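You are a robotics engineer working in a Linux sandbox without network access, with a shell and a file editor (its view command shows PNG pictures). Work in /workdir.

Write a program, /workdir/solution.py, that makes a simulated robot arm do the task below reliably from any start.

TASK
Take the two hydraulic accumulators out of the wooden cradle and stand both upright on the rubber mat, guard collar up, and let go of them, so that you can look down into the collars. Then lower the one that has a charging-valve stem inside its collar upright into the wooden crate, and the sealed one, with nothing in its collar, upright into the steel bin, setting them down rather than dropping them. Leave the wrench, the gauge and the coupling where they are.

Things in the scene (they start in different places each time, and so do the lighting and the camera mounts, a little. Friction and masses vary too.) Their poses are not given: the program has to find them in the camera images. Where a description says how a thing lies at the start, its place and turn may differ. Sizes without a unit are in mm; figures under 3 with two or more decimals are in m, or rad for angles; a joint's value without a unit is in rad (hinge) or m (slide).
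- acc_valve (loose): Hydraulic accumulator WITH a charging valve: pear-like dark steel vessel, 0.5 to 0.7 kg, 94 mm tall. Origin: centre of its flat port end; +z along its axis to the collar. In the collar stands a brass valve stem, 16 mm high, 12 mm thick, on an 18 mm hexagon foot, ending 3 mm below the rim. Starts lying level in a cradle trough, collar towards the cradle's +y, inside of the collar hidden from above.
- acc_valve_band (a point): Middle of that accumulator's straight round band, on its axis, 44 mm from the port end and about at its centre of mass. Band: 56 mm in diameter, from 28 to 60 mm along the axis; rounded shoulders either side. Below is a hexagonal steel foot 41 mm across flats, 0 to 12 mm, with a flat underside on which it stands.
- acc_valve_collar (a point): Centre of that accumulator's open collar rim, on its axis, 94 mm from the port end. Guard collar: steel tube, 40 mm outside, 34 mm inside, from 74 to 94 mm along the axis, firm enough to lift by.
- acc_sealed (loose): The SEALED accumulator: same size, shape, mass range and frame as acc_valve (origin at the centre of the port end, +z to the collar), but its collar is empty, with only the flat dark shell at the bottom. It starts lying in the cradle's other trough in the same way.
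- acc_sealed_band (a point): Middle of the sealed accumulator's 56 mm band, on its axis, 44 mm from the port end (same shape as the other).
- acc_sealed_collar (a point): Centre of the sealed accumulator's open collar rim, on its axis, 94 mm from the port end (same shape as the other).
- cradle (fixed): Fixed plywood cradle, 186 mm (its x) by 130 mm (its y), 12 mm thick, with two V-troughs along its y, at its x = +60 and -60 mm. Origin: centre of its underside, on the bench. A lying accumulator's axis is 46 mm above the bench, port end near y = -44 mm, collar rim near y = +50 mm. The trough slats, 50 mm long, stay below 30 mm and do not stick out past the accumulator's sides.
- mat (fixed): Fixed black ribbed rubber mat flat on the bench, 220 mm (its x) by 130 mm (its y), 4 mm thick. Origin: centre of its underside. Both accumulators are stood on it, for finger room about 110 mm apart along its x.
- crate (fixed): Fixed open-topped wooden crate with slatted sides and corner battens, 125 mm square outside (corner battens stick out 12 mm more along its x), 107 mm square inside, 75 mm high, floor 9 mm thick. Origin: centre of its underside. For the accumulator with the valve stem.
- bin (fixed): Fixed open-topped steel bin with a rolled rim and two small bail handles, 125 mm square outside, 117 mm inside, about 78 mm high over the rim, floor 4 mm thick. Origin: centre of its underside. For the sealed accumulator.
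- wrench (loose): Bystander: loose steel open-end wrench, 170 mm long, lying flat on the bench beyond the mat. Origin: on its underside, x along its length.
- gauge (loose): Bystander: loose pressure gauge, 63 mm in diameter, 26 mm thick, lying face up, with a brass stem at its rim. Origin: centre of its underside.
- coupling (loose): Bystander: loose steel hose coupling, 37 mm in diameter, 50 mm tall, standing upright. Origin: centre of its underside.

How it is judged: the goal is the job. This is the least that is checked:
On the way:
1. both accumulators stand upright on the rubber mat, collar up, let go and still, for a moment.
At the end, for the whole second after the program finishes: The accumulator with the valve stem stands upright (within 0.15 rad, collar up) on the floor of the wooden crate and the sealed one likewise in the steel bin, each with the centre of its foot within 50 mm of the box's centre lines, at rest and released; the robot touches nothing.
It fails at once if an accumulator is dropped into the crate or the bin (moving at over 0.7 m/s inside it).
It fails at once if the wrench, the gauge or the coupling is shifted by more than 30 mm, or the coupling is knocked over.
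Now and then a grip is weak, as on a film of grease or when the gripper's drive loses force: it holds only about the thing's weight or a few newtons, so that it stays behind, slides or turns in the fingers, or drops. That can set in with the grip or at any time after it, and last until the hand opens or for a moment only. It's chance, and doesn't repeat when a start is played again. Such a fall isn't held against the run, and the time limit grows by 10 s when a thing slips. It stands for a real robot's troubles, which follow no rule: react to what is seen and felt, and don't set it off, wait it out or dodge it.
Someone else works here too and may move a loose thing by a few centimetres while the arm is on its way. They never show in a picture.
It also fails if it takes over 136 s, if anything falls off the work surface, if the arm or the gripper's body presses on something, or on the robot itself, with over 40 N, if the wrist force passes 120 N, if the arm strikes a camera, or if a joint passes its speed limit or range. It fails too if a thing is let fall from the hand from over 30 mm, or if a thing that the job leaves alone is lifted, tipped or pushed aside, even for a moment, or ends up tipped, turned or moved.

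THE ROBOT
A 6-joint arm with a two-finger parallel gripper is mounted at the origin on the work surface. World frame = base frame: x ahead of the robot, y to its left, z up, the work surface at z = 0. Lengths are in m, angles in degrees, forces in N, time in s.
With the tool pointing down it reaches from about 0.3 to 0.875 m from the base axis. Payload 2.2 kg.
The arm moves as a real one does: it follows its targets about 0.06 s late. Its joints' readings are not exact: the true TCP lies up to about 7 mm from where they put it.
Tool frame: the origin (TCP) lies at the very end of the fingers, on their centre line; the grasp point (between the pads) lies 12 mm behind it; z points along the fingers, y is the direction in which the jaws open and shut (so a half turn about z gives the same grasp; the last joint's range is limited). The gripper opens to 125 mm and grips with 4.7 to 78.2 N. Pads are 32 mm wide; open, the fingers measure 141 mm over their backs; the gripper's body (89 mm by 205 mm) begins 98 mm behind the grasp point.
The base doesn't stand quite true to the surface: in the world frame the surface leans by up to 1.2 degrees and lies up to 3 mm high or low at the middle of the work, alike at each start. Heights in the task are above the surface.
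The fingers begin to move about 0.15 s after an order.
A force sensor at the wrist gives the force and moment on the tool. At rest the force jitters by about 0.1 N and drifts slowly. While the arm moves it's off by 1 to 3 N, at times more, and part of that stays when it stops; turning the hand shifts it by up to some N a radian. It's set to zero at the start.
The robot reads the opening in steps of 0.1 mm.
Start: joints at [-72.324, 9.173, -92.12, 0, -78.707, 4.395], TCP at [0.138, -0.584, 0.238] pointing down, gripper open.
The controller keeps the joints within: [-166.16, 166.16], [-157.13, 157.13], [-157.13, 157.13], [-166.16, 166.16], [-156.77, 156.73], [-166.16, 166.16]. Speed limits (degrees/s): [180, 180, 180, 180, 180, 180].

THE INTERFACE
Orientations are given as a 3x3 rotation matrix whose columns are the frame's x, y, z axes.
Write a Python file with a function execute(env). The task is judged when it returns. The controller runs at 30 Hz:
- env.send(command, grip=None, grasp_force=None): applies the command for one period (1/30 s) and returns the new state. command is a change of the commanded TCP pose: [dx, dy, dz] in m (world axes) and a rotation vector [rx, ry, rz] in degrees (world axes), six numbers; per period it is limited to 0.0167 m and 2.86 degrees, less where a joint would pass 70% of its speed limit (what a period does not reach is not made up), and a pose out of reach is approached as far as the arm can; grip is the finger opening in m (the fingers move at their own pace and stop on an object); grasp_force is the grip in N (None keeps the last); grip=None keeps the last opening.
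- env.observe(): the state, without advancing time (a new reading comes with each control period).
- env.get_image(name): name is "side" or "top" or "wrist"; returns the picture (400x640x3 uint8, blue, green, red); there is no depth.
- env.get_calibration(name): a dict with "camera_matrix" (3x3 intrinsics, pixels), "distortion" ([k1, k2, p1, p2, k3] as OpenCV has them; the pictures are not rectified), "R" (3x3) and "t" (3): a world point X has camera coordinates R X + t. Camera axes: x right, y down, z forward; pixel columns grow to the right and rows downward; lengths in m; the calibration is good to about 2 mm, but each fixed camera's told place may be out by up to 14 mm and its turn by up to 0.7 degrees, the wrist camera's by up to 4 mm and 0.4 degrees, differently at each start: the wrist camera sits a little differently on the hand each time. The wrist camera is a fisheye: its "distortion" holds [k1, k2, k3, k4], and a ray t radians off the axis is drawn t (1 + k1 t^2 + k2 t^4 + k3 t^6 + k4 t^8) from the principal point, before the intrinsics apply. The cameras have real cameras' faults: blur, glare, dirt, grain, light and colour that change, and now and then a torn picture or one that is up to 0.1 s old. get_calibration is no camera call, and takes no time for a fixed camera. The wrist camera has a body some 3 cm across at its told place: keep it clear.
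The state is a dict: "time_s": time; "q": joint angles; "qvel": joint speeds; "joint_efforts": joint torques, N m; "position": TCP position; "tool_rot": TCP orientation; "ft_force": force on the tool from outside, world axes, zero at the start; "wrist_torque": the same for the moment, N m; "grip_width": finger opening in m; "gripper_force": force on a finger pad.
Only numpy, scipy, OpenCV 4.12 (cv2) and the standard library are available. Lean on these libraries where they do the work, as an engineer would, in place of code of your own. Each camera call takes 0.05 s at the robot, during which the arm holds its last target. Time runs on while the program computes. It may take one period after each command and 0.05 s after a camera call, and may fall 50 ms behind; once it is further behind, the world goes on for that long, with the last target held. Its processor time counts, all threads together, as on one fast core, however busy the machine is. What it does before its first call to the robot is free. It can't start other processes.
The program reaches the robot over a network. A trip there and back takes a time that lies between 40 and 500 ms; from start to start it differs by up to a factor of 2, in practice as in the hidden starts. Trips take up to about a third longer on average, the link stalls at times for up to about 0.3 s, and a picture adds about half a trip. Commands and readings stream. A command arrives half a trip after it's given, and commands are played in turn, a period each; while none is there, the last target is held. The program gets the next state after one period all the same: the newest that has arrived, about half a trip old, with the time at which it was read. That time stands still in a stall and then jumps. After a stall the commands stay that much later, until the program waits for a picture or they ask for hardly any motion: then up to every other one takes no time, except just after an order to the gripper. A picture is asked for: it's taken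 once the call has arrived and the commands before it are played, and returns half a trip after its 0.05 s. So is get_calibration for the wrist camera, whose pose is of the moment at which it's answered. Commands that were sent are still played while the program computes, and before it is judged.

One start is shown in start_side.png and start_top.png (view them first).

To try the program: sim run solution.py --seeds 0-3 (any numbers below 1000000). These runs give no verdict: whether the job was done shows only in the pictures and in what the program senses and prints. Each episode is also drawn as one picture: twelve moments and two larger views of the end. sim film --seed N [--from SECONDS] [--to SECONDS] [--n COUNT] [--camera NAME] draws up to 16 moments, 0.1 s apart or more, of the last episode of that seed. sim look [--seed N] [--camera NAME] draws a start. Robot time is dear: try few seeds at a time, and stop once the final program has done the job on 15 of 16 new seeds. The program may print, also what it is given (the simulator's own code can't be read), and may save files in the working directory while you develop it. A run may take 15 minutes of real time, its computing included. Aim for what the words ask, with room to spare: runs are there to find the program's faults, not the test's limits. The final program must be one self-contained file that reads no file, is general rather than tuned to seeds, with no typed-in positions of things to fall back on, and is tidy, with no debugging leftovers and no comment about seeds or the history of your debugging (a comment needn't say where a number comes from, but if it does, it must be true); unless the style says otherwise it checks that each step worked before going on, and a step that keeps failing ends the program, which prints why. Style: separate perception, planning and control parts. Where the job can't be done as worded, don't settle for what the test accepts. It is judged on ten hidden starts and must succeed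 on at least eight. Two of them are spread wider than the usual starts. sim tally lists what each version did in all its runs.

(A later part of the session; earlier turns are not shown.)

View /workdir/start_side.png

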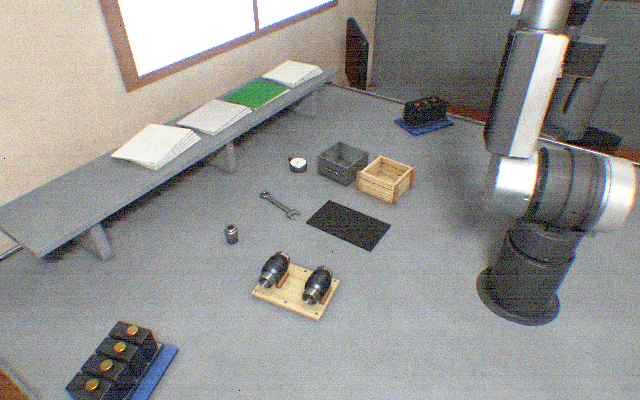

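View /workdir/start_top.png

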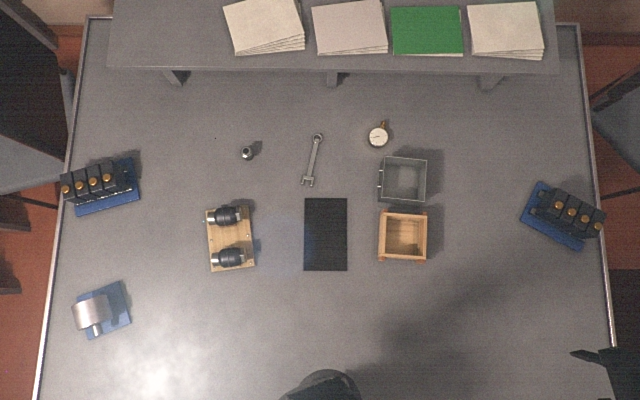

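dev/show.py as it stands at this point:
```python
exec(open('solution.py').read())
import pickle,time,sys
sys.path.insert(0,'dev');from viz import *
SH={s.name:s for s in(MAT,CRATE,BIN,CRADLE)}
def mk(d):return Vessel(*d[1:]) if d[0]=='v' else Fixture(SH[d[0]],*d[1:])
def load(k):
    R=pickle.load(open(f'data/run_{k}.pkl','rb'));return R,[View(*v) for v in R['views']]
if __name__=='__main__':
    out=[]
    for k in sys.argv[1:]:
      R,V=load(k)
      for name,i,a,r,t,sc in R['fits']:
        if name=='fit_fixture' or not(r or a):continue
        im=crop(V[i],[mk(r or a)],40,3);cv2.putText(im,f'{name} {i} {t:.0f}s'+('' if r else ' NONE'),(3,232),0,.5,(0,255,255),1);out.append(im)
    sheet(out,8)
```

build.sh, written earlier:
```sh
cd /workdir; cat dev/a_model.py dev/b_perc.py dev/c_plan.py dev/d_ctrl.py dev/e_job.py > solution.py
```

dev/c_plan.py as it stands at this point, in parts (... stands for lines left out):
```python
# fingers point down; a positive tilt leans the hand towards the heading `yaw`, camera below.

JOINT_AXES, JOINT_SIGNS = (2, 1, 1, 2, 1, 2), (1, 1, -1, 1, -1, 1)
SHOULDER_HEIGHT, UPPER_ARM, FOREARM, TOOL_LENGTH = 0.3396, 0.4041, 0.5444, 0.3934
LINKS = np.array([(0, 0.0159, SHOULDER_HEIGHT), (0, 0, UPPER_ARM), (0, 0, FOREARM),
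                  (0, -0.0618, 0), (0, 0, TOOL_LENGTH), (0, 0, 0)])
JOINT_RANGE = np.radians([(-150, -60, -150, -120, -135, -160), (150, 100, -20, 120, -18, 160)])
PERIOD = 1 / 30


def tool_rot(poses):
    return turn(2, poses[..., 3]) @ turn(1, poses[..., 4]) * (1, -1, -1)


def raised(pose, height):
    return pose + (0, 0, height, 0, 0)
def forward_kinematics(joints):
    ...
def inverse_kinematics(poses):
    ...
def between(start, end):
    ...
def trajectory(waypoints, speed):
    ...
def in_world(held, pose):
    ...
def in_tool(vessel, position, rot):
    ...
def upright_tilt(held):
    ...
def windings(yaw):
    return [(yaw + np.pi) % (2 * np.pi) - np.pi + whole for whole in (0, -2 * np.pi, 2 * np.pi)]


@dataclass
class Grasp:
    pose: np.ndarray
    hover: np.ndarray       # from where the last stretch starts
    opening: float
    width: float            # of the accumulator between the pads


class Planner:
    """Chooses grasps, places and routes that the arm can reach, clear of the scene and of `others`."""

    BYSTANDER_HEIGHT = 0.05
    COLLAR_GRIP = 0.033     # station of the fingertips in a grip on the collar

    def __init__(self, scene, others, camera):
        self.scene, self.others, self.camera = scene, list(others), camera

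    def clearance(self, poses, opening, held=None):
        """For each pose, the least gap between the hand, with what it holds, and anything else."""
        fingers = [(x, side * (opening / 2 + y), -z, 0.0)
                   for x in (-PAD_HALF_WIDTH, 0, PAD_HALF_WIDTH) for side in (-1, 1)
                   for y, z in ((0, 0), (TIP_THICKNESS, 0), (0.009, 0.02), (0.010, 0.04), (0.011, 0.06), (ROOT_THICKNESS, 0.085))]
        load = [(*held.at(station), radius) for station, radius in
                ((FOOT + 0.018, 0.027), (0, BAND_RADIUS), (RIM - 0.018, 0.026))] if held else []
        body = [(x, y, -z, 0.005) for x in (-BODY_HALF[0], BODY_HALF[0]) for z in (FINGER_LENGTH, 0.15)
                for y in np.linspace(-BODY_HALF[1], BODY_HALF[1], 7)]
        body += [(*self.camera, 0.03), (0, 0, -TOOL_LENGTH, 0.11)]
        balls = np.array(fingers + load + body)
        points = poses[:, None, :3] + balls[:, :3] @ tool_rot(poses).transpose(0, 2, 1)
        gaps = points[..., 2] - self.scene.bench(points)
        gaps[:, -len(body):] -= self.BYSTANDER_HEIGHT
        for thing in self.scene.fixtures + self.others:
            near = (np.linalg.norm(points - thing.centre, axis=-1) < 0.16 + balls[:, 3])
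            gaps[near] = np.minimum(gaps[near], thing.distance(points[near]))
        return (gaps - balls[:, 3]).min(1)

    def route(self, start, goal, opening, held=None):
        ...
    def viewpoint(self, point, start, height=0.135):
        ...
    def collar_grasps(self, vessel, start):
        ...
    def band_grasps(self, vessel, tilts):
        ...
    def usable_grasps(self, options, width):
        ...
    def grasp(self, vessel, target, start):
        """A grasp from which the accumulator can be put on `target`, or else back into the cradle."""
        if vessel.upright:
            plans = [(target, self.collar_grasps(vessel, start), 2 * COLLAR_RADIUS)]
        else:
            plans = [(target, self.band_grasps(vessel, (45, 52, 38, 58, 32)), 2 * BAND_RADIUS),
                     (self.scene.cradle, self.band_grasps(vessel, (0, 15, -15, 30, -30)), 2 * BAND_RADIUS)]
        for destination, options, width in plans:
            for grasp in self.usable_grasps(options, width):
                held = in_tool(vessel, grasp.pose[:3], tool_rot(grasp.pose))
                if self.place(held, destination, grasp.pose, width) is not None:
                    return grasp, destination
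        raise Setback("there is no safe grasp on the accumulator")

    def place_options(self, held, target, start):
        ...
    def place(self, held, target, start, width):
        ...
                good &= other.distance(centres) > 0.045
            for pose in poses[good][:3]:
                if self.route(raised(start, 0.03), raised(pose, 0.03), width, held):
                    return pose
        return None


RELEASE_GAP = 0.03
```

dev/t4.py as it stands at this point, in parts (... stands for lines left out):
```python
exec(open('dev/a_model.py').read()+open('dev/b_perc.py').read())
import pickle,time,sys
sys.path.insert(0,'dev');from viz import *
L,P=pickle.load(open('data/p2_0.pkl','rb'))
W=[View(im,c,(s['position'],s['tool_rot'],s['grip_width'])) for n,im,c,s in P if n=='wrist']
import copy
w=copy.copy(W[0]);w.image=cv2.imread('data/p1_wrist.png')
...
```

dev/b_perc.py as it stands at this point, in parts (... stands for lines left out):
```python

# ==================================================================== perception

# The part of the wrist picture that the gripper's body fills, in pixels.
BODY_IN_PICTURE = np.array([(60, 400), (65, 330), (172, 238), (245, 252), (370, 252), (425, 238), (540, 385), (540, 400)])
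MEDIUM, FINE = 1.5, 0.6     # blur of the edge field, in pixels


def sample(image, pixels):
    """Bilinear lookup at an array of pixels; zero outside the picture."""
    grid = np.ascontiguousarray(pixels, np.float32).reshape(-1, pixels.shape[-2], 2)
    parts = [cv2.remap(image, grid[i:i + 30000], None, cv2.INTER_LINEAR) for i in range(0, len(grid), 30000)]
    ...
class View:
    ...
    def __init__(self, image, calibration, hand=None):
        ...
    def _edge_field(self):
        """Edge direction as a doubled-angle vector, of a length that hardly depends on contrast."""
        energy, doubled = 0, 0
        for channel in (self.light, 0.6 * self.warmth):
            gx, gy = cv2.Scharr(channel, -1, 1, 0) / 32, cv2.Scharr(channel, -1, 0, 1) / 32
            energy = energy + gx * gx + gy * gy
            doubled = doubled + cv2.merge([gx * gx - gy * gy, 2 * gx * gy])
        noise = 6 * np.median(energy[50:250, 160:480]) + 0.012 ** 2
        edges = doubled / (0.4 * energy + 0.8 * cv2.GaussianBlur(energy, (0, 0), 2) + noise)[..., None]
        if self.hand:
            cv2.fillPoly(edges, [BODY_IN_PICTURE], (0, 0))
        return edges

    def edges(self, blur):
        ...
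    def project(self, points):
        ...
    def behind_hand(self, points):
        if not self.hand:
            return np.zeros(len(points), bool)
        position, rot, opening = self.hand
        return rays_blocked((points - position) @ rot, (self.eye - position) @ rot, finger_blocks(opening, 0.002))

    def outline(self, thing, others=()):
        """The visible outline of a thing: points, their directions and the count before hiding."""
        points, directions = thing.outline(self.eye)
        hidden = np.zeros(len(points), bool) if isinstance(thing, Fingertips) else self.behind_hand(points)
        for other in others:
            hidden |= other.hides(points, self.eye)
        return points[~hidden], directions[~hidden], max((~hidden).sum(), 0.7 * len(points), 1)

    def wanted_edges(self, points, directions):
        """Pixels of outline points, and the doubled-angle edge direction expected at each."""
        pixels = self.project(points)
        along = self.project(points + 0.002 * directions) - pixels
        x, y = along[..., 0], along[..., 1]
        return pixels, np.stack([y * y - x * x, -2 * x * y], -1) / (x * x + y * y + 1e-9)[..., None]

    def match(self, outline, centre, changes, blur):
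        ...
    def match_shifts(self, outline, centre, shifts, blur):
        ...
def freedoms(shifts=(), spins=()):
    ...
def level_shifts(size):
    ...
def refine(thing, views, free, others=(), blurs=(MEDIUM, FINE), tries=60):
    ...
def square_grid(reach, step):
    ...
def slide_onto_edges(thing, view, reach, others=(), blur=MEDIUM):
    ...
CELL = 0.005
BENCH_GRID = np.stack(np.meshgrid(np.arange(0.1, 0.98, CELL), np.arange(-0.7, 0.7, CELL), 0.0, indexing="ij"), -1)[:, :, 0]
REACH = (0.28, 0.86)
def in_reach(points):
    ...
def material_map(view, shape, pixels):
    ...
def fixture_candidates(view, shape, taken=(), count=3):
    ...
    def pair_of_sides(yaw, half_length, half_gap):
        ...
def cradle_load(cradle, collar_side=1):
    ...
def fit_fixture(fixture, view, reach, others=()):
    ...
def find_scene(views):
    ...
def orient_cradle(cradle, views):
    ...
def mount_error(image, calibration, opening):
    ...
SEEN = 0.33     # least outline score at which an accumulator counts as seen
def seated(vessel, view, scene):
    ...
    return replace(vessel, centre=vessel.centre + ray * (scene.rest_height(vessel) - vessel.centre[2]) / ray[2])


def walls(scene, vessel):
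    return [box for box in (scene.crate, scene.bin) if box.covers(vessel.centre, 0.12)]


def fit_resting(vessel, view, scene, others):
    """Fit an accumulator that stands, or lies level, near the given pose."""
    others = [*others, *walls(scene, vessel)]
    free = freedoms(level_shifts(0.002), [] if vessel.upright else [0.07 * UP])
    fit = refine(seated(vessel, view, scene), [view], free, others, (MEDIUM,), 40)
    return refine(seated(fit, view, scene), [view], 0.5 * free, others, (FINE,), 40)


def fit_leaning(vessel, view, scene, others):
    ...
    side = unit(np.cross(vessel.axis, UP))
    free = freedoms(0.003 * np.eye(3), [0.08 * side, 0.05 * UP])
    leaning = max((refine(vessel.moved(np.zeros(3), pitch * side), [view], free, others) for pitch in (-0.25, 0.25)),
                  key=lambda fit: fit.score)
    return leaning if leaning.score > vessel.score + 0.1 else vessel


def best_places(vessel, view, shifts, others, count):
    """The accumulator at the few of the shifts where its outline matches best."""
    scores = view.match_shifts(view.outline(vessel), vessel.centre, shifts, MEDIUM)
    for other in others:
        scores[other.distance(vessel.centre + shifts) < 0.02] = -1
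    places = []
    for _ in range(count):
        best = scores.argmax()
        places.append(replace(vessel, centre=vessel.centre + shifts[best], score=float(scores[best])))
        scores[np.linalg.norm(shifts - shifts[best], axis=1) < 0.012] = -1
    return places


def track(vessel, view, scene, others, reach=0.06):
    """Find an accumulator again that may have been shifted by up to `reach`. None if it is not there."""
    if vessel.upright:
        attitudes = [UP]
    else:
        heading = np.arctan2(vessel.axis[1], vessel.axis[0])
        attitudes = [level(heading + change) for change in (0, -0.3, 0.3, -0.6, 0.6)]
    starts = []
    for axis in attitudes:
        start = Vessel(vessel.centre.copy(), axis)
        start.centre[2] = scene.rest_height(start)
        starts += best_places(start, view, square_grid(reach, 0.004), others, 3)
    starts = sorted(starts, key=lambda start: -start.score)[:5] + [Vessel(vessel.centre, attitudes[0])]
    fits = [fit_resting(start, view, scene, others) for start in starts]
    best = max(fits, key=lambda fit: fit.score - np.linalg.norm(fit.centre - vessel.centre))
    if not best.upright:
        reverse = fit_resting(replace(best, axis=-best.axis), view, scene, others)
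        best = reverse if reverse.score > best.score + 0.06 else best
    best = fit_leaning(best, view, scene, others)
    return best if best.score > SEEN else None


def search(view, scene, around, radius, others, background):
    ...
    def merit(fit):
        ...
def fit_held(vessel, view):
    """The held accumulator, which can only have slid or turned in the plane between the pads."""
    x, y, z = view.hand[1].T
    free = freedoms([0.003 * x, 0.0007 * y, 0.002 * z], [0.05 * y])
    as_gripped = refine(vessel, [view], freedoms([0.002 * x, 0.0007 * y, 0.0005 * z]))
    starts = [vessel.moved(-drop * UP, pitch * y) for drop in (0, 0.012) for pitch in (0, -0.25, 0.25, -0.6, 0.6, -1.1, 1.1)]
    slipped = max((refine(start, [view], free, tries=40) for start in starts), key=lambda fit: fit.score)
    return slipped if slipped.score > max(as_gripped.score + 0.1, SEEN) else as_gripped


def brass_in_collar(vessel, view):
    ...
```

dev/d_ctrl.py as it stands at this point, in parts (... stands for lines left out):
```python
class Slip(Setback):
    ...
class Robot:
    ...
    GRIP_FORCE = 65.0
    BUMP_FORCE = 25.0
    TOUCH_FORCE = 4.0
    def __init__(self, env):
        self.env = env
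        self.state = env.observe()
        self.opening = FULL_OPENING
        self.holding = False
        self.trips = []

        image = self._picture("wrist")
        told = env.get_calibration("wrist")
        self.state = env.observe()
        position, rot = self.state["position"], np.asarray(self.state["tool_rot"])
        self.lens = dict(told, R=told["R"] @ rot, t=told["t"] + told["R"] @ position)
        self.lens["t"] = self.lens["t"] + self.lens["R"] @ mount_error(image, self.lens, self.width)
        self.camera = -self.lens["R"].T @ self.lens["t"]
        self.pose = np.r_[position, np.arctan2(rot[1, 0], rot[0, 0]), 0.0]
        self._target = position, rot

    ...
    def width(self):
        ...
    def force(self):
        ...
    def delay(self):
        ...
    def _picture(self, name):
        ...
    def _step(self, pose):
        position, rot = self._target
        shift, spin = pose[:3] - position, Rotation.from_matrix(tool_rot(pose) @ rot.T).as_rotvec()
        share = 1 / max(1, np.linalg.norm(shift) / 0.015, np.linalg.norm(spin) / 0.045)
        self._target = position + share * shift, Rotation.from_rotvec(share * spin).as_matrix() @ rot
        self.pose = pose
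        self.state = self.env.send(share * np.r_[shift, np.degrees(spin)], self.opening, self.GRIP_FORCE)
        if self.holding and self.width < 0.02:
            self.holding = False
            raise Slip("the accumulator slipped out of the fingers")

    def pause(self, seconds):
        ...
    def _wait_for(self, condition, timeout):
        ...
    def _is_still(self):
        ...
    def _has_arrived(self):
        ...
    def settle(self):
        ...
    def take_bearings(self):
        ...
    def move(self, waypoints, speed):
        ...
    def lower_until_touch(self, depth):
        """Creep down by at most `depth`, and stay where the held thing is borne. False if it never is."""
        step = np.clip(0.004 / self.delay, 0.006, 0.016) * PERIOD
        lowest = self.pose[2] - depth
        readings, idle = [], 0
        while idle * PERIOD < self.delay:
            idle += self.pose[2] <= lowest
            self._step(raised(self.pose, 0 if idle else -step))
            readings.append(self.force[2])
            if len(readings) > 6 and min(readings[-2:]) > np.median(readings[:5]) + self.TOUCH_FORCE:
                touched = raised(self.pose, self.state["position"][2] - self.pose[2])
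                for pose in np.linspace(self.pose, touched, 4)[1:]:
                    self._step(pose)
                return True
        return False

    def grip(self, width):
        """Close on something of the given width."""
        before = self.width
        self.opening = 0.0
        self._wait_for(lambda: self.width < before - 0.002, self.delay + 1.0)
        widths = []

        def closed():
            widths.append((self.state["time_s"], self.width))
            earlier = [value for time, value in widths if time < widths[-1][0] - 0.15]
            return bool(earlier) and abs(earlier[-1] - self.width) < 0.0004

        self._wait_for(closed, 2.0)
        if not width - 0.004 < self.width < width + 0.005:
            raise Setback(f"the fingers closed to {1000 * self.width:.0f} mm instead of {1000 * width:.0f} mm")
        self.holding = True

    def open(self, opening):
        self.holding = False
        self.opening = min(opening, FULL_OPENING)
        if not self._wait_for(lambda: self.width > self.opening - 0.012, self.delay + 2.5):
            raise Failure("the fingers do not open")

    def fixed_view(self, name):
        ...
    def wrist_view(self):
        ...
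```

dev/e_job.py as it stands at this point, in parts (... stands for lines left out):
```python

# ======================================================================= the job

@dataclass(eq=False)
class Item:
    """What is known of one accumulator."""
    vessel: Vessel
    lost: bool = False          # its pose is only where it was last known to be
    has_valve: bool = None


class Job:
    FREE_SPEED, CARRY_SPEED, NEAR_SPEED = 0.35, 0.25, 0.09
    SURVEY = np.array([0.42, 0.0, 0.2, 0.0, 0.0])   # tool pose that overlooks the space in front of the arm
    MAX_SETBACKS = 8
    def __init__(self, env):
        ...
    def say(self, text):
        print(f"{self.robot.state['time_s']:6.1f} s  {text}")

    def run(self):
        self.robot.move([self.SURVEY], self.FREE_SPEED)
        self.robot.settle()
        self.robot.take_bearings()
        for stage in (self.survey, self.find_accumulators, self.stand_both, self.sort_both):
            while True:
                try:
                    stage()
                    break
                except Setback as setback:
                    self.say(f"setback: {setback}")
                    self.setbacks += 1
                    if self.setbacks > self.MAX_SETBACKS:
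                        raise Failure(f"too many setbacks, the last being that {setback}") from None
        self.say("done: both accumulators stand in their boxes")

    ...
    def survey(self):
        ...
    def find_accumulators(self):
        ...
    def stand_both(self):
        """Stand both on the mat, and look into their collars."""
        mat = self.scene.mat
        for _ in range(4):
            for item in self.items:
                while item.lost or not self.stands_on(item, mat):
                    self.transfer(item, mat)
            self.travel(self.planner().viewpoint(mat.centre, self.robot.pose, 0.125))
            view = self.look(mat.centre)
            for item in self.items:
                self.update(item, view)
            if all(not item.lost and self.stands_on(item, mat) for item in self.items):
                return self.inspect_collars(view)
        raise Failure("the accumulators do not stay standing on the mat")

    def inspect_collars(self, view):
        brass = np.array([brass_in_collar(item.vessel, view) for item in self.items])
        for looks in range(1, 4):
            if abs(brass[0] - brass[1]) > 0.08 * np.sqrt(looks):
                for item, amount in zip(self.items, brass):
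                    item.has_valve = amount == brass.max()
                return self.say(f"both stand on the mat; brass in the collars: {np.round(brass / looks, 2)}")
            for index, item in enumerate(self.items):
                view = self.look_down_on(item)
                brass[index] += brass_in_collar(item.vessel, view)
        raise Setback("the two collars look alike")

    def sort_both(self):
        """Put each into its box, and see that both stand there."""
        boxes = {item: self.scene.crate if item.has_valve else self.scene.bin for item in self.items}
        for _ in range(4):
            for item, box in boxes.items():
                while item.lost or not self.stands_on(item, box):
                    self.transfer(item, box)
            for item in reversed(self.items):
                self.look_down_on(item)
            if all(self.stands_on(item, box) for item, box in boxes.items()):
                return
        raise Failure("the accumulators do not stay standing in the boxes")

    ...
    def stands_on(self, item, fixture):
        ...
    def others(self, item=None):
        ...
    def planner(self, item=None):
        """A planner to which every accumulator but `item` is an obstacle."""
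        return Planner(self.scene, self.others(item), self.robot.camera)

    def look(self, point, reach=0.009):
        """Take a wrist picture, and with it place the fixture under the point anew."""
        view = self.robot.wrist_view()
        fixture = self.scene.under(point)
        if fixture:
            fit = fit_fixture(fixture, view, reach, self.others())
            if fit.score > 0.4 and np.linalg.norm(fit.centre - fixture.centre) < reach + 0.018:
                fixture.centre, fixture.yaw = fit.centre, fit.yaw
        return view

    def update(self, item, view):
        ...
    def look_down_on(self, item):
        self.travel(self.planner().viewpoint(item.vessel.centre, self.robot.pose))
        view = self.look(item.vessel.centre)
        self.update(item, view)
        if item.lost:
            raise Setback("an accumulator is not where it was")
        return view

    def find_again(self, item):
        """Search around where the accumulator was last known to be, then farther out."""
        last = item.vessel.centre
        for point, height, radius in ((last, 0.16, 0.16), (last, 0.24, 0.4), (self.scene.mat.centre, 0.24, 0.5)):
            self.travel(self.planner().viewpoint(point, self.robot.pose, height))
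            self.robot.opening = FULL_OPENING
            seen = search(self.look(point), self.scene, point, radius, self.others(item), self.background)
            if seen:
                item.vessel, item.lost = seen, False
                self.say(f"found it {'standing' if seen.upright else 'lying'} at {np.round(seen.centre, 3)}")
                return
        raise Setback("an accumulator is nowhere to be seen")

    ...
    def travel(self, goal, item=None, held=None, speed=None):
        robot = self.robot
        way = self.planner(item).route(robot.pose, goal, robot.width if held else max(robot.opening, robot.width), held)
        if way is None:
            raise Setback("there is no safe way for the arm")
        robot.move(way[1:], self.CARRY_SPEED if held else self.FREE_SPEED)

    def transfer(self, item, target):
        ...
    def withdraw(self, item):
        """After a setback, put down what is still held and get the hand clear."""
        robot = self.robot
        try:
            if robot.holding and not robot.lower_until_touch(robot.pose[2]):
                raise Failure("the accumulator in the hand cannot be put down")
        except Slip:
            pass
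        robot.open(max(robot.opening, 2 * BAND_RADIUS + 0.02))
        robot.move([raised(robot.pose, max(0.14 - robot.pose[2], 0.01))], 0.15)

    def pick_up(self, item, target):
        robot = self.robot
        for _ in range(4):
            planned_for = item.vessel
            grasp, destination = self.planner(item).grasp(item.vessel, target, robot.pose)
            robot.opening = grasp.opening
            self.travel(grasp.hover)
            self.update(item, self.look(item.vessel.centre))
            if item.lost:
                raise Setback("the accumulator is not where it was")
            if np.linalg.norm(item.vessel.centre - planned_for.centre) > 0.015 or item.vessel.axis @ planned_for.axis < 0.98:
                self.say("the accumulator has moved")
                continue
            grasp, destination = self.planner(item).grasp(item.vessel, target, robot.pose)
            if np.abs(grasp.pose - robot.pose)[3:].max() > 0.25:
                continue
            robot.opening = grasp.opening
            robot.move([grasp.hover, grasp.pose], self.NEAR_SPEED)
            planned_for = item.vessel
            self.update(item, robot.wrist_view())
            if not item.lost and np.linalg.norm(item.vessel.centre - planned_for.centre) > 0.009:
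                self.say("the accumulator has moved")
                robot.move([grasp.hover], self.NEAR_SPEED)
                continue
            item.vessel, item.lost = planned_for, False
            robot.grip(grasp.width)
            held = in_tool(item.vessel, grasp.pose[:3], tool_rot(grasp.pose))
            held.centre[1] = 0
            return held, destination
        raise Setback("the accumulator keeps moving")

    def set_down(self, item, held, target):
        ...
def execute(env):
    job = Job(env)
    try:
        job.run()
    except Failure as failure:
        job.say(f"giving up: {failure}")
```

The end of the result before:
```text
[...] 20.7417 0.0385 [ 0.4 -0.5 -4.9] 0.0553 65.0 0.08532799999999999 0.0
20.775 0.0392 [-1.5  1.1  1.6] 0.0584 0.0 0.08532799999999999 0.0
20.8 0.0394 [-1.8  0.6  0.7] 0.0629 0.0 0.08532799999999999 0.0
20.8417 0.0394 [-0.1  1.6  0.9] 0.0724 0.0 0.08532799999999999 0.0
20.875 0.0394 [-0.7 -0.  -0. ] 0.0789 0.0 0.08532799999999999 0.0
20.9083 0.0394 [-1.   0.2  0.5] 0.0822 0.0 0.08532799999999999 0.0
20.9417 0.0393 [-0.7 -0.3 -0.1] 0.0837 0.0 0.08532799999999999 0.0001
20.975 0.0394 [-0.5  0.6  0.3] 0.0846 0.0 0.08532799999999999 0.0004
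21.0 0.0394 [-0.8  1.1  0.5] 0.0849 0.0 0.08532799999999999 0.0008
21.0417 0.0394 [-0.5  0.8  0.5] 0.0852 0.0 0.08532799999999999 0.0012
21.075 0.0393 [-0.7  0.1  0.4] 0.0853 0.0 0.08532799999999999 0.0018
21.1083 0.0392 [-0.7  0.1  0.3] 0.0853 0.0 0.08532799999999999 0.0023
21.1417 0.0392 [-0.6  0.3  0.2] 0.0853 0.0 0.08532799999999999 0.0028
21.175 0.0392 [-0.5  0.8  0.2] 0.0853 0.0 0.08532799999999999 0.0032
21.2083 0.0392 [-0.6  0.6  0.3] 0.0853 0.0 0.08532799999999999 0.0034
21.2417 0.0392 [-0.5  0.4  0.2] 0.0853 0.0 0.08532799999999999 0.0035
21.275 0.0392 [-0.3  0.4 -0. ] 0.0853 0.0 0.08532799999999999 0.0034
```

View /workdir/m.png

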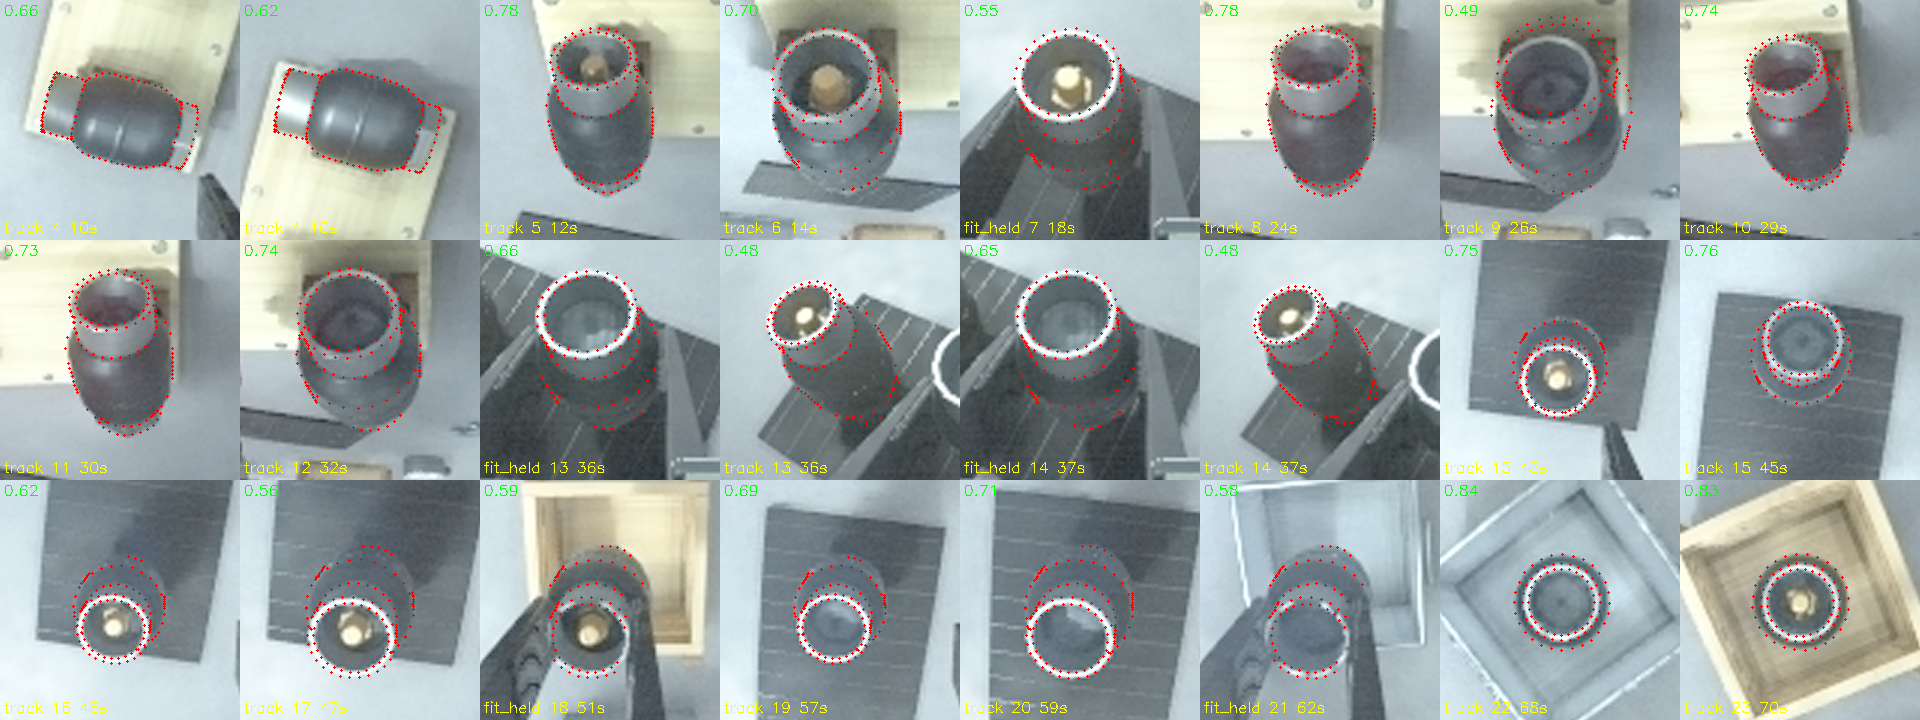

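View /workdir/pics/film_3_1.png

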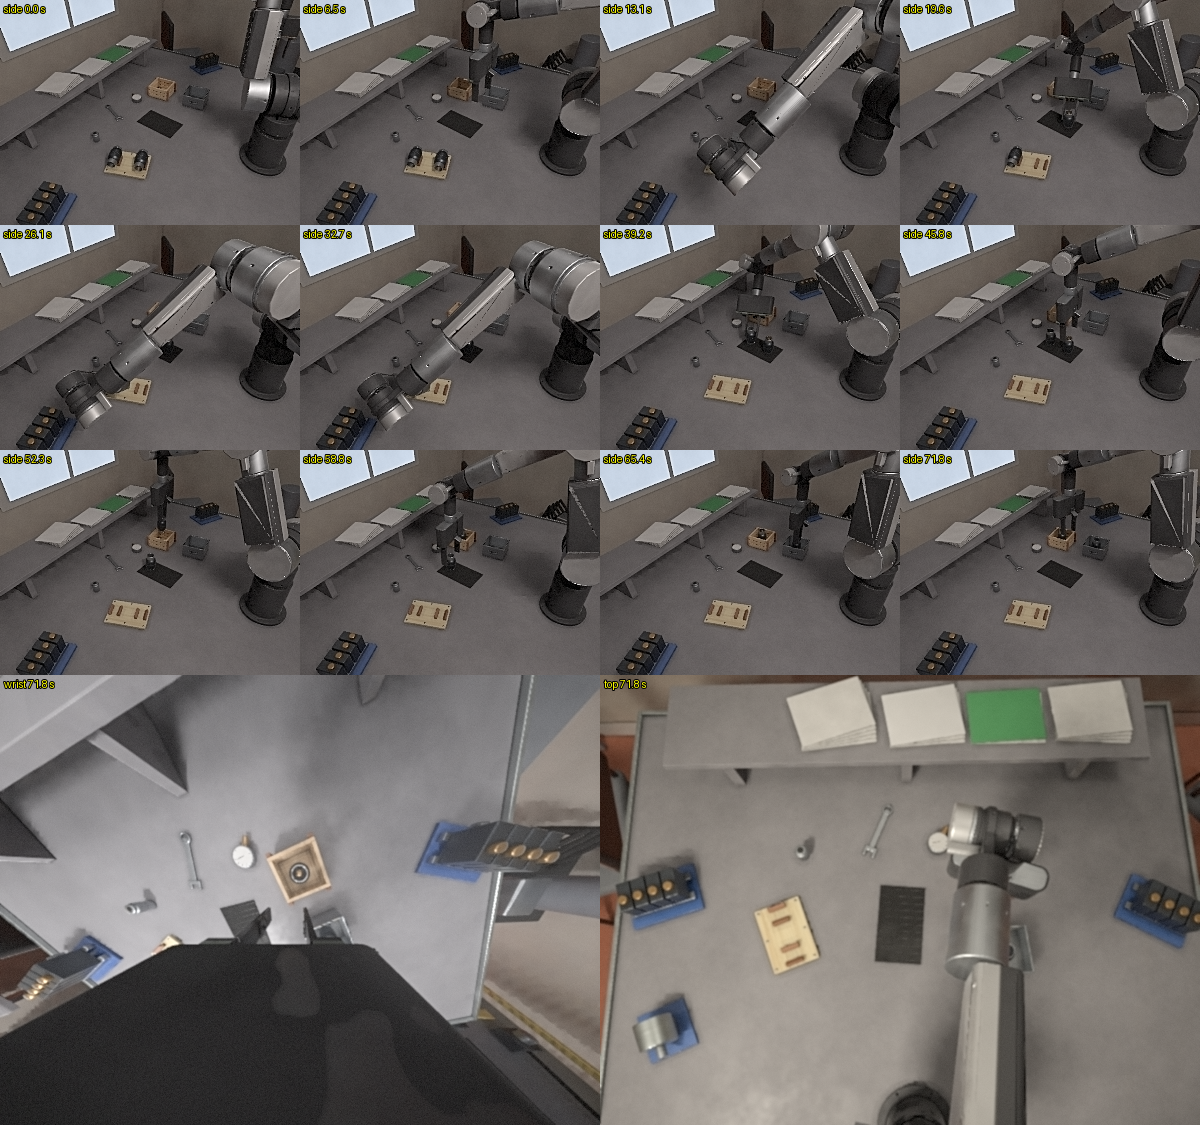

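```bash
cd /workdir; cat > dev/t7.py <<'E'
import sys;sys.path.insert(0,'dev')
from show import *
R,V=load('228495');top,side=V[1],V[2]
def pt(p):return [(int(a),int(b)) for a,b in p]
out=[]
for v in(top,side):
    im=cv2.resize(v.image,None,fx=1.5,fy=1.5)
    for z,c in((0,(0,0,255)),(.1,(0,255,0)),(.2,(255,0,0))):
        for L in ([(x,.6,z) for x in np.arange(.2,1,.05)],[(1.0,y,z) for y in np.arange(-.6,.7,.05)]):
            for q in pt(v.project(np.array(L))*1.5):cv2.circle(im,q,2,c,-1)
    out.append(im)
sheet(out,2)
E
python3 dev/t7.py
```

View /workdir/m.png

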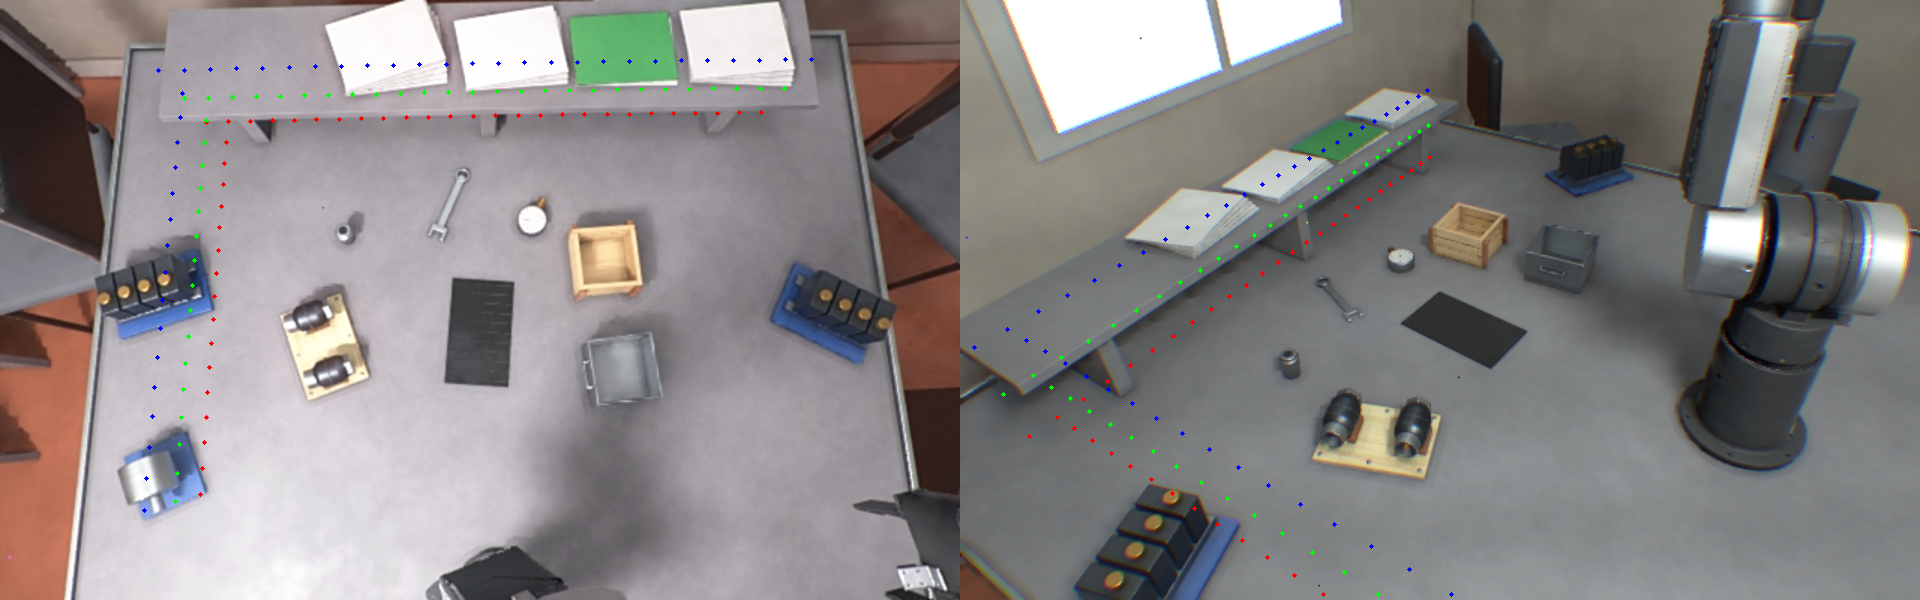

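```bash
cd /workdir; python3 - <<'E'
def sub(s,a,b):
    assert s.count(a)==1,(a,s.count(a));return s.replace(a,b)
s=open('dev/c_plan.py').read()
s=sub(s,'''    BYSTANDER_HEIGHT = 0.05
''','''    # The gripper's body stays above the bystanders, and higher still outside the working area.
    BYSTANDER_HEIGHT, CLUTTER_HEIGHT, WORKING_AREA = 0.05, 0.10, (0.9, 0.61)
''')
s=sub(s,'''        gaps[:, -len(body):] -= self.BYSTANDER_HEIGHT
''','''        inside = (np.abs(points[:, -len(body):, :2]) < self.WORKING_AREA).all(-1)
        gaps[:, -len(body):] -= np.where(inside, self.BYSTANDER_HEIGHT, self.CLUTTER_HEIGHT)
''')
s=sub(s,'''            plans = [(target, self.collar_grasps(vessel, start), 2 * COLLAR_RADIUS)]
''','''            plans = [(fixture, self.collar_grasps(vessel, start), 2 * COLLAR_RADIUS) for fixture in (target, self.scene.mat)]
''')
s=sub(s,"plans = [(target, self.band_grasps(vessel, (45","plans = [(self.scene.mat, self.band_grasps(vessel, (45")
s=sub(s,'''        """A grasp from which the accumulator can be put on `target`, or else back into the cradle."""''','''        """A grasp, and the fixture to carry to: `target` if possible, else a stage on the way there.

        A lying accumulator is first stood on the mat; one that lies too awkwardly for that
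        is first laid back into the cradle.
        """''')
s=s.replace("\n\nRELEASE_GAP = 0.03\n","")
s=sub(s,"PERIOD = 1 / 30\n","PERIOD = 1 / 30\nRELEASE_GAP = 0.03      # by how much the fingers open to let go\n")
open('dev/c_plan.py','w').write(s)

s=open('dev/b_perc.py').read()
a=s.index("def fit_resting");b=s.index("def best_places")
s=s[:a]+'''def fit_nearby(vessel, view, others, blurs=(MEDIUM, FINE)):
    """Fit an accumulator that is within a few millimetres of the given pose."""
    depth = (0.001 if vessel.upright else 0.003) * unit(vessel.centre - view.eye)
    free = freedoms(level_shifts(0.0015) + [depth], [] if vessel.upright else [0.03 * UP])
    return refine(vessel, [view], free, others, blurs, 40)


def fit_resting(vessel, view, scene, others):
    """Fit an accumulator that stands, or lies level, near the given pose."""
    others = [*others, *walls(scene, vessel)]
    free = freedoms(level_shifts(0.002), [] if vessel.upright else [0.07 * UP])
    fit = refine(seated(vessel, view, scene), [view], free, others, (MEDIUM,), 40)
    return fit_nearby(seated(fit, view, scene), view, others, (FINE, FINE))


def fit_leaning(vessel, view, scene, others):
    """The resting pose, or a leaning or propped-up one if that explains the picture clearly better."""
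    if vessel.upright:
        return vessel
    others = [*others, *walls(scene, vessel)]
    side, ray = unit(np.cross(vessel.axis, UP)), unit(vessel.centre - view.eye)
    free = freedoms(level_shifts(0.003) + [0.005 * ray], [0.08 * side, 0.05 * UP])
    starts = [vessel.moved(-rise * ray, pitch * side) for rise in (0, 0.015) for pitch in (-0.3, 0, 0.3)]
    leaning = max((refine(start, [view], free, others) for start in starts), key=lambda fit: fit.score)
    return leaning if leaning.score > vessel.score + 0.08 else vessel


'''+s[b:]
s=sub(s,'''    starts = sorted(starts, key=lambda start: -start.score)[:5] + [Vessel(vessel.centre, attitudes[0])]
    fits = [fit_resting(start, view, scene, others) for start in starts]
''','''    starts = sorted(starts, key=lambda start: -start.score)[:5]
    fits = [fit_resting(start, view, scene, others) for start in starts]
    unmoved = replace(vessel, axis=UP) if vessel.upright else vessel
    fits.append(fit_nearby(unmoved, view, [*others, *walls(scene, vessel)], (MEDIUM, FINE, FINE)))
''')
s=sub(s,'''    starts = [vessel.moved(-drop * UP, pitch * y) for drop in (0, 0.012) for pitch in (0, -0.25, 0.25, -0.6, 0.6, -1.1, 1.1)]
    slipped =''','''    if as_gripped.score > 0.5:
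        drops, pitches = (0, 0.01), (0, -0.2, 0.2)
    else:
        drops, pitches = (0, 0.015, 0.035), (0, -0.25, 0.25, -0.55, 0.55, -0.9, 0.9, -1.3, 1.3)
    starts = [slide_onto_edges(vessel.moved(-drop * UP, pitch * y), view, 0.009) for drop in drops for pitch in pitches]
    starts = [start.moved((vessel.centre - start.centre) @ y * y, np.zeros(3)) for start in starts]
    slipped =''')
s=sub(s,'''        return rays_blocked((points - position) @ rot, (self.eye - position) @ rot, finger_blocks(opening, 0.002))
''','''        fingers = rays_blocked((points - position) @ rot, (self.eye - position) @ rot, finger_blocks(opening, 0.002))
        return fingers | (sample(BODY_MASK, self.project(points)) > 0)
''')
s=sub(s,"MEDIUM, FINE =","BODY_MASK = cv2.fillPoly(np.zeros((400, 640), np.uint8), [BODY_IN_PICTURE], 1)\nMEDIUM, FINE =")
s=sub(s,"            cv2.fillPoly(edges, [BODY_IN_PICTURE], (0, 0))\n","            edges[BODY_MASK > 0] = 0\n")
open('dev/b_perc.py','w').write(s)

s=open('dev/d_ctrl.py').read()
s=sub(s,'''self.state["position"][2] - self.pose[2])''','''self.state["position"][2] - 0.0007 - self.pose[2])''')
s=sub(s,'''    def open(self, opening):''','''    def lift(self, height):
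        """Lift what was gripped. False if its weight is not felt or it is sliding out of the pads."""
        unloaded, width = self.unloaded, self.width
        self.move([raised(self.pose, height)], 0.1)
        self._wait_for(lambda: self.state["position"][2] > self.pose[2] - 0.003, self.delay + 0.8)
        readings = []
        for _ in range(4):
            self._step(self.pose)
            readings.append(self.force[2])
        return unloaded - np.mean(readings) > 2.5 and self.width > width - 0.004

    def open(self, opening):''')
s=sub(s,'''        before = self.width
        self.opening = 0.0
''','''        before, self.unloaded = self.width, self.force[2]
        self.opening = 0.0
''')
s=sub(s,"        self.holding = False\n        self.trips","        self.holding = False\n        self.unloaded = 0.0     # upward force on the empty hand before the last grip\n        self.trips")
s=sub(s,"unloaded, width = self.unloaded, self.width","width = self.width").replace("return unloaded - np.mean","return self.unloaded - np.mean")
open('dev/d_ctrl.py','w').write(s)
E
cat > dev/e_job.py <<'E'

# ======================================================================= the job

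@dataclass(eq=False)
class Item:
    """What is known of one accumulator."""
    vessel: Vessel
    lost: bool = False          # its pose is only where it was last known to be
    box: Fixture = None         # where it belongs, once its collar has been looked into

    def stands_on(self, fixture):
        return not self.lost and self.vessel.upright and fixture.covers(self.vessel.centre, -0.02)


class Job:
    FREE_SPEED, CARRY_SPEED, NEAR_SPEED = 0.35, 0.25, 0.09
    SURVEY = np.array([0.42, 0.0, 0.2, 0.0, 0.0])   # tool pose that overlooks the space in front of the arm
    MAX_SETBACKS, MAX_ROUNDS = 8, 5

    def __init__(self, env):
        self.robot = Robot(env)
        self.fixed_views = [self.robot.fixed_view(name) for name in ("top", "side")]
        self.scene = self.background = None
        self.items = []
        self.setbacks = 0

    def say(self, text):
        print(f"{self.robot.state['time_s']:6.1f} s  {text}")

    def run(self):
        for stage in (self.survey, self.find_accumulators, self.stand_both, self.sort_both):
            while True:
                try:
                    stage()
                    break
                except Setback as setback:
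                    self.say(f"setback: {setback}")
                    self.setbacks += 1
                    if self.setbacks > self.MAX_SETBACKS:
                        raise Failure(f"too many setbacks, the last being that {setback}") from None
        self.say("done: both accumulators stand in their boxes")

    # ---- stages

    def survey(self):
        """Find the fixed things. Further tries use the other fixed camera and other viewpoints."""
        tries = self.setbacks
        self.robot.move([self.SURVEY + (0, 0.06 * min(tries, 2) * (-1) ** tries, 0, 0, 0)], self.FREE_SPEED)
        self.robot.settle()
        self.robot.take_bearings()
        self.background = self.robot.wrist_view()
        self.scene = find_scene([self.fixed_views[tries % 2], self.background])

    def find_accumulators(self):
        cradle = self.scene.cradle
        self.items = [Item(vessel) for vessel in cradle_load(cradle)]
        self.travel(self.planner().viewpoint(cradle.centre, self.robot.pose))
        view = self.look(cradle.centre, 0.018)
        orient_cradle(cradle, [*self.fixed_views, view])
        self.items = [Item(vessel) for vessel in cradle_load(cradle)]
        for item in self.items:
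            self.update(item, view)

    def stand_both(self):
        """Stand both on the mat, see that they stand there, and look into their collars."""
        mat = self.scene.mat
        for _ in range(self.MAX_ROUNDS):
            for item in self.items:
                self.advance(item, mat)
            if not all(item.stands_on(mat) for item in self.items):
                continue
            self.travel(self.planner().viewpoint(mat.centre, self.robot.pose, 0.125))
            view = self.look(mat.centre)
            for item in self.items:
                self.update(item, view)
            if all(item.stands_on(mat) for item in self.items):
                self.say("both stand on the mat")
                return self.tell_apart(view)
        raise Failure("the accumulators do not stay standing on the mat")

    def tell_apart(self, view=None):
        """The one with clearly more brass in its collar belongs in the crate, the other in the bin."""
        brass = np.zeros(2)
        for looks in range(1, 4):
            brass += [brass_in_collar(view=view or self.look_down_on(item), vessel=item.vessel) for item in self.items]
            if abs(brass[0] - brass[1]) > 0.08 * np.sqrt(looks):
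                self.items[brass.argmax()].box, self.items[brass.argmin()].box = self.scene.crate, self.scene.bin
                return self.say(f"brass in the collars: {np.round(brass / looks, 2)}")
            view = None
        raise Setback("the two collars look alike")

    def sort_both(self):
        """Put each into its box, and see that both stand there."""
        for _ in range(self.MAX_ROUNDS):
            for item in self.items:
                if item.lost:
                    self.find_again(item)
                if not item.vessel.upright:
                    self.advance(item, self.scene.mat)
            if not all(item.vessel.upright for item in self.items):
                continue
            if not all(item.box for item in self.items):
                self.tell_apart()
            for item in self.items:
                self.advance(item, item.box)
            if all(item.stands_on(item.box) for item in self.items):
                for item in sorted(self.items, key=lambda item: np.linalg.norm(item.vessel.centre - self.robot.pose[:3])):
                    self.look_down_on(item)
                if all(item.stands_on(item.box) for item in self.items):
                    return
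        raise Failure("the accumulators do not stay standing in the boxes")

    # ---- looking

    def others(self, item=None):
        return [other.vessel for other in self.items if other is not item and not other.lost]

    def planner(self, item=None):
        """A planner to which every accumulator but `item` is an obstacle."""
        return Planner(self.scene, self.others(item), self.robot.camera)

    def look(self, point, reach=0.009):
        """Take a wrist picture, and with it place the fixture under the point anew."""
        view = self.robot.wrist_view()
        fixture = self.scene.under(point)
        if fixture:
            fit = fit_fixture(fixture, view, reach, self.others())
            if fit.score > 0.55 and np.linalg.norm(fit.centre - fixture.centre) < reach + 0.018:
                fixture.centre, fixture.yaw = fit.centre, fit.yaw
        return view

    def update(self, item, view):
        """Bring the item's pose up to date. True if it is seen where it was thought to be."""
        before, seen = item.vessel, track(item.vessel, view, self.scene, self.others(item))
        item.vessel, item.lost = seen or before, seen is None
        return bool(seen) and np.linalg.norm(seen.centre - before.centre) < 0.012 and seen.axis @ before.axis > 0.98

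    def look_down_on(self, item):
        self.travel(self.planner().viewpoint(item.vessel.centre, self.robot.pose))
        view = self.look(item.vessel.centre)
        self.update(item, view)
        if item.lost:
            raise Setback("an accumulator is not where it was")
        return view

    def find_again(self, item):
        """Search around where the accumulator was last known to be, then farther out."""
        last = item.vessel.centre
        for point, height, radius in ((last, 0.15, 0.16), (last, 0.24, 0.4), (self.scene.mat.centre, 0.24, 0.5)):
            self.robot.opening = FULL_OPENING
            self.travel(self.planner().viewpoint(point, self.robot.pose, height))
            view = self.look(point)
            for other in self.items:
                if not other.lost and view.shows(other.vessel) and not self.update(other, view):
                    other.box = None    # it was knocked, so the two could be mistaken for each other
            seen = search(view, self.scene, point, radius, self.others(item), self.background)
            if seen:
                item.vessel, item.lost = seen, False
                self.say(f"found it {'standing' if seen.upright else 'lying'} at {np.round(seen.centre, 3)}")
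                return
        raise Setback("an accumulator is nowhere to be seen")

    # ---- handling

    def travel(self, goal, item=None, held=None):
        robot = self.robot
        way = self.planner(item).route(robot.pose, goal, max(robot.opening, robot.width), held)
        if way is None:
            raise Setback("there is no safe way for the arm")
        robot.move(way[1:], self.CARRY_SPEED if held else self.FREE_SPEED)

    def advance(self, item, target):
        """Bring an accumulator one move nearer to standing on `target`."""
        if item.lost:
            self.find_again(item)
        if item.stands_on(target):
            return
        try:
            grasp, destination = self.approach(item, target)
            held = self.pick_up(item, grasp)
            self.set_down(item, held, destination)
        except Setback:
            item.lost = True
            self.withdraw()
            raise

    def approach(self, item, target):
        """Bring the open fingers around the accumulator, looking on the way whether it has moved."""
        robot = self.robot
        for _ in range(self.MAX_ROUNDS):
            grasp, destination = self.planner(item).grasp(item.vessel, target, robot.pose)
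            robot.opening = grasp.opening
            self.travel(grasp.hover)
            if self.update(item, self.look(item.vessel.centre)):
                grasp, destination = self.planner(item).grasp(item.vessel, target, robot.pose)
                if np.abs(grasp.hover - robot.pose)[3:].max() > 0.25:
                    continue
                robot.opening = grasp.opening
                robot.move([grasp.hover, grasp.pose], self.NEAR_SPEED)
                if self.update(item, robot.wrist_view()):
                    return grasp, destination
                robot.move([grasp.hover], self.NEAR_SPEED)
            if item.lost:
                raise Setback("the accumulator is not where it was")
            self.say("the accumulator has moved")
        raise Setback("the accumulator keeps moving")

    def pick_up(self, item, grasp):
        """Grip and lift. Returns the accumulator's pose in the tool frame."""
        robot = self.robot
        held = in_tool(item.vessel, grasp.pose[:3], tool_rot(grasp.pose))
        if abs(held.centre[1]) > 0.003:
            robot.move([grasp.pose + np.r_[held.centre[1] * tool_rot(grasp.pose)[:, 1], 0, 0]], self.NEAR_SPEED)
        held.centre[1] = 0
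        robot.grip(grasp.width)
        if not robot.lift(0.03):
            robot.lower_until_touch(0.03)
            robot.open(grasp.opening)
            raise Setback("the accumulator did not come up with the hand")
        return held

    def hover_over(self, item, held, target):
        """Carry to above the place, and see how the accumulator now sits in the hand.

        Returns the tool pose at which it will rest, and the tool pose above that.
        """
        robot, hover = self.robot, None
        for _ in range(self.MAX_ROUNDS):
            for fixture in (target, self.scene.cradle):
                pose = self.planner(item).place(held, fixture, robot.pose, robot.width)
                if pose is not None:
                    target = fixture
                    break
            else:
                raise Setback("there is no safe way to put the accumulator down")
            last, hover = hover, raised(pose, 0.025 + target.shape.top - target.shape.floor)
            if last is not None and np.abs(hover - last)[:3].max() < 0.012 and np.abs(hover - last)[3:].max() < 0.1:
                item.vessel = in_world(held, pose)
                return pose, hover
            try:
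                self.travel(hover, item, held)
                item.vessel = in_world(held, robot.pose)
                view = self.look(target.centre)
            except Slip:
                item.vessel = in_world(held, np.r_[robot.state["position"], robot.pose[3:]])
                raise
            item.vessel = fit_held(item.vessel, view)
            held = in_tool(item.vessel, *view.hand[:2])
            for other in self.items:
                if other is not item and target.covers(other.vessel.centre):
                    other.vessel = track(other.vessel, view, self.scene, [item.vessel]) or other.vessel
        raise Setback("the accumulator keeps shifting in the hand")

    def set_down(self, item, held, target):
        robot = self.robot
        pose, hover = self.hover_over(item, held, target)
        robot.move([hover, raised(pose, 0.008)], self.NEAR_SPEED)
        robot.settle()
        if not robot.lower_until_touch(0.024):
            self.say("no touch was felt, although the accumulator is lower than it can hang")
        robot.open(robot.width + RELEASE_GAP)
        robot.move([robot.pose - np.r_[0.05 * tool_rot(robot.pose)[:, 2], 0, 0]], 0.15)
        self.say(f"set an accumulator down at {np.round(item.vessel.centre, 3)}")

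    def withdraw(self):
        """After a setback, put down what is still held and get the hand clear."""
        robot = self.robot
        try:
            if robot.holding and not robot.lower_until_touch(robot.pose[2]):
                raise Failure("the accumulator in the hand cannot be put down")
        except Slip:
            pass
        robot.open(max(robot.opening, robot.width + RELEASE_GAP))
        robot.move([raised(robot.pose, max(0.14 - robot.pose[2], 0.01))], 0.15)


def execute(env):
    job = Job(env)
    try:
        job.run()
    except Failure as failure:
        job.say(f"giving up: {failure}")
E
python3 - <<'E'
s=open('/workdir/dev/b_perc.py').read()
s=s.replace('''    def wanted_edges(''','''    def shows(self, thing):
        """Whether the thing is near the middle of the picture and hardly hidden by the hand."""
        central = unit(thing.centre - self.eye) @ self.rot[2] > 0.6
        return central and self.behind_hand(thing.outline(self.eye)[0]).mean() < 0.2

    def wanted_edges(''')
open('/workdir/dev/b_perc.py','w').write(s)
E
sh dev/build.sh; echo 0 > dev/verb; sim run dev/rec.py --seeds 0,2,11,6
```

```text
seed 0: ran (76.52 s, 3.89 s of it while the program computed)
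  peaks (forces smoothed over 0.04 s; joint_speed as a share of its limit): {'wrist_N': 24.66, 'joint_speed': 0.49}
  printed:
         touch True after 9.1 mm delay 0.38 F0 -6.8 Fend 7.0
      24.3 s  set an accumulator down at [0.503 0.011 0.042]
         touch True after 12.2 mm delay 0.39 F0 -7.0 Fend 8.4
      39.9 s  set an accumulator down at [ 0.394 -0.     0.044]
      43.7 s  both stand on the mat
      43.7 s  brass in the collars: [ 0.18 -0.04]
         touch True after 13.2 mm delay 0.39 F0 -5.8 Fend 9.4
      57.1 s  set an accumulator down at [ 0.453 -0.314  0.05 ]
         touch True after 9.5 mm delay 0.38 F0 -5.9 Fend 4.2
      70.8 s  set an accumulator down at [ 0.652 -0.254  0.043]
      75.0 s  done: both accumulators stand in their boxes
    saved 230661
seed 2: ran (84.09 s, 3.95 s of it while the program computed)
  peaks (forces smoothed over 0.04 s; joint_speed as a share of its limit): {'wrist_N': 21.62, 'joint_speed': 0.49}
  printed:
         touch True after 12.8 mm delay 0.52 F0 -5.1 Fend 3.7
      27.5 s  set an accumulator down at [ 0.521 -0.01   0.047]
         touch True after 12.7 mm delay 0.51 F0 -6.0 Fend 4.0
      44.6 s  set an accumulator down at [0.63  0.004 0.047]
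      48.5 s  both stand on the mat
      48.5 s  brass in the collars: [ 0.21 -0.03]
         touch True after 8.8 mm delay 0.51 F0 -5.7 Fend 5.5
      61.8 s  set an accumulator down at [ 0.41  -0.304  0.05 ]
         touch True after 7.8 mm delay 0.51 F0 -6.0 Fend 3.8
      77.9 s  set an accumulator down at [ 0.667 -0.218  0.045]
      82.5 s  done: both accumulators stand in their boxes
    saved 230767
seed 11: ran (67.62 s, 4.07 s of it while the program computed)
  peaks (forces smoothed over 0.04 s; joint_speed as a share of its limit): {'wrist_N': 24.07, 'joint_speed': 0.49}
  printed:
         touch True after 8.1 mm delay 0.34 F0 -5.9 Fend 7.6
      22.9 s  set an accumulator down at [0.551 0.014 0.04 ]
         touch True after 11.6 mm delay 0.34 F0 -5.0 Fend 9.7
      35.9 s  set an accumulator down at [0.443 0.011 0.042]
      38.7 s  both stand on the mat
      38.7 s  brass in the collars: [-0.03  0.23]
         touch True after 13.8 mm delay 0.34 F0 -6.9 Fend 6.5
      50.9 s  set an accumulator down at [ 0.561 -0.278  0.048]
         touch True after 14.2 mm delay 0.34 F0 -4.8 Fend 12.3
      62.9 s  set an accumulator down at [ 0.381 -0.174  0.048]
      66.1 s  done: both accumulators stand in their boxes
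    saved 230560
seed 6: ran (81.5 s, 4.03 s of it while the program computed)
  peaks (forces smoothed over 0.04 s; joint_speed as a share of its limit): {'wrist_N': 20.95, 'joint_speed': 0.49}
  printed:
         touch True after 8.0 mm delay 0.51 F0 -5.9 Fend 3.2
      27.6 s  set an accumulator down at [ 0.563 -0.019  0.043]
         touch True after 7.4 mm delay 0.51 F0 -5.7 Fend 2.5
      43.6 s  set an accumulator down at [ 0.676 -0.01   0.044]
      48.2 s  both stand on the mat
      48.2 s  brass in the collars: [ 0.13 -0.02]
         touch True after 14.0 mm delay 0.52 F0 -5.5 Fend 3.8
      62.2 s  set an accumulator down at [ 0.593 -0.257  0.053]
         touch True after 5.5 mm delay 0.52 F0 -4.9 Fend 5.6
      76.2 s  set an accumulator down at [ 0.43  -0.311  0.04 ]
      79.8 s  done: both accumulators stand in their boxes
    saved 230726
seed 0 drawn, picture: /workdir/pics/film_7_0.png
seed 2 drawn, picture: /workdir/pics/film_7_2.png
seed 6 drawn, picture: /workdir/pics/film_7_6.png
seed 11 drawn, picture: /workdir/pics/film_7_11.png
4 run
```

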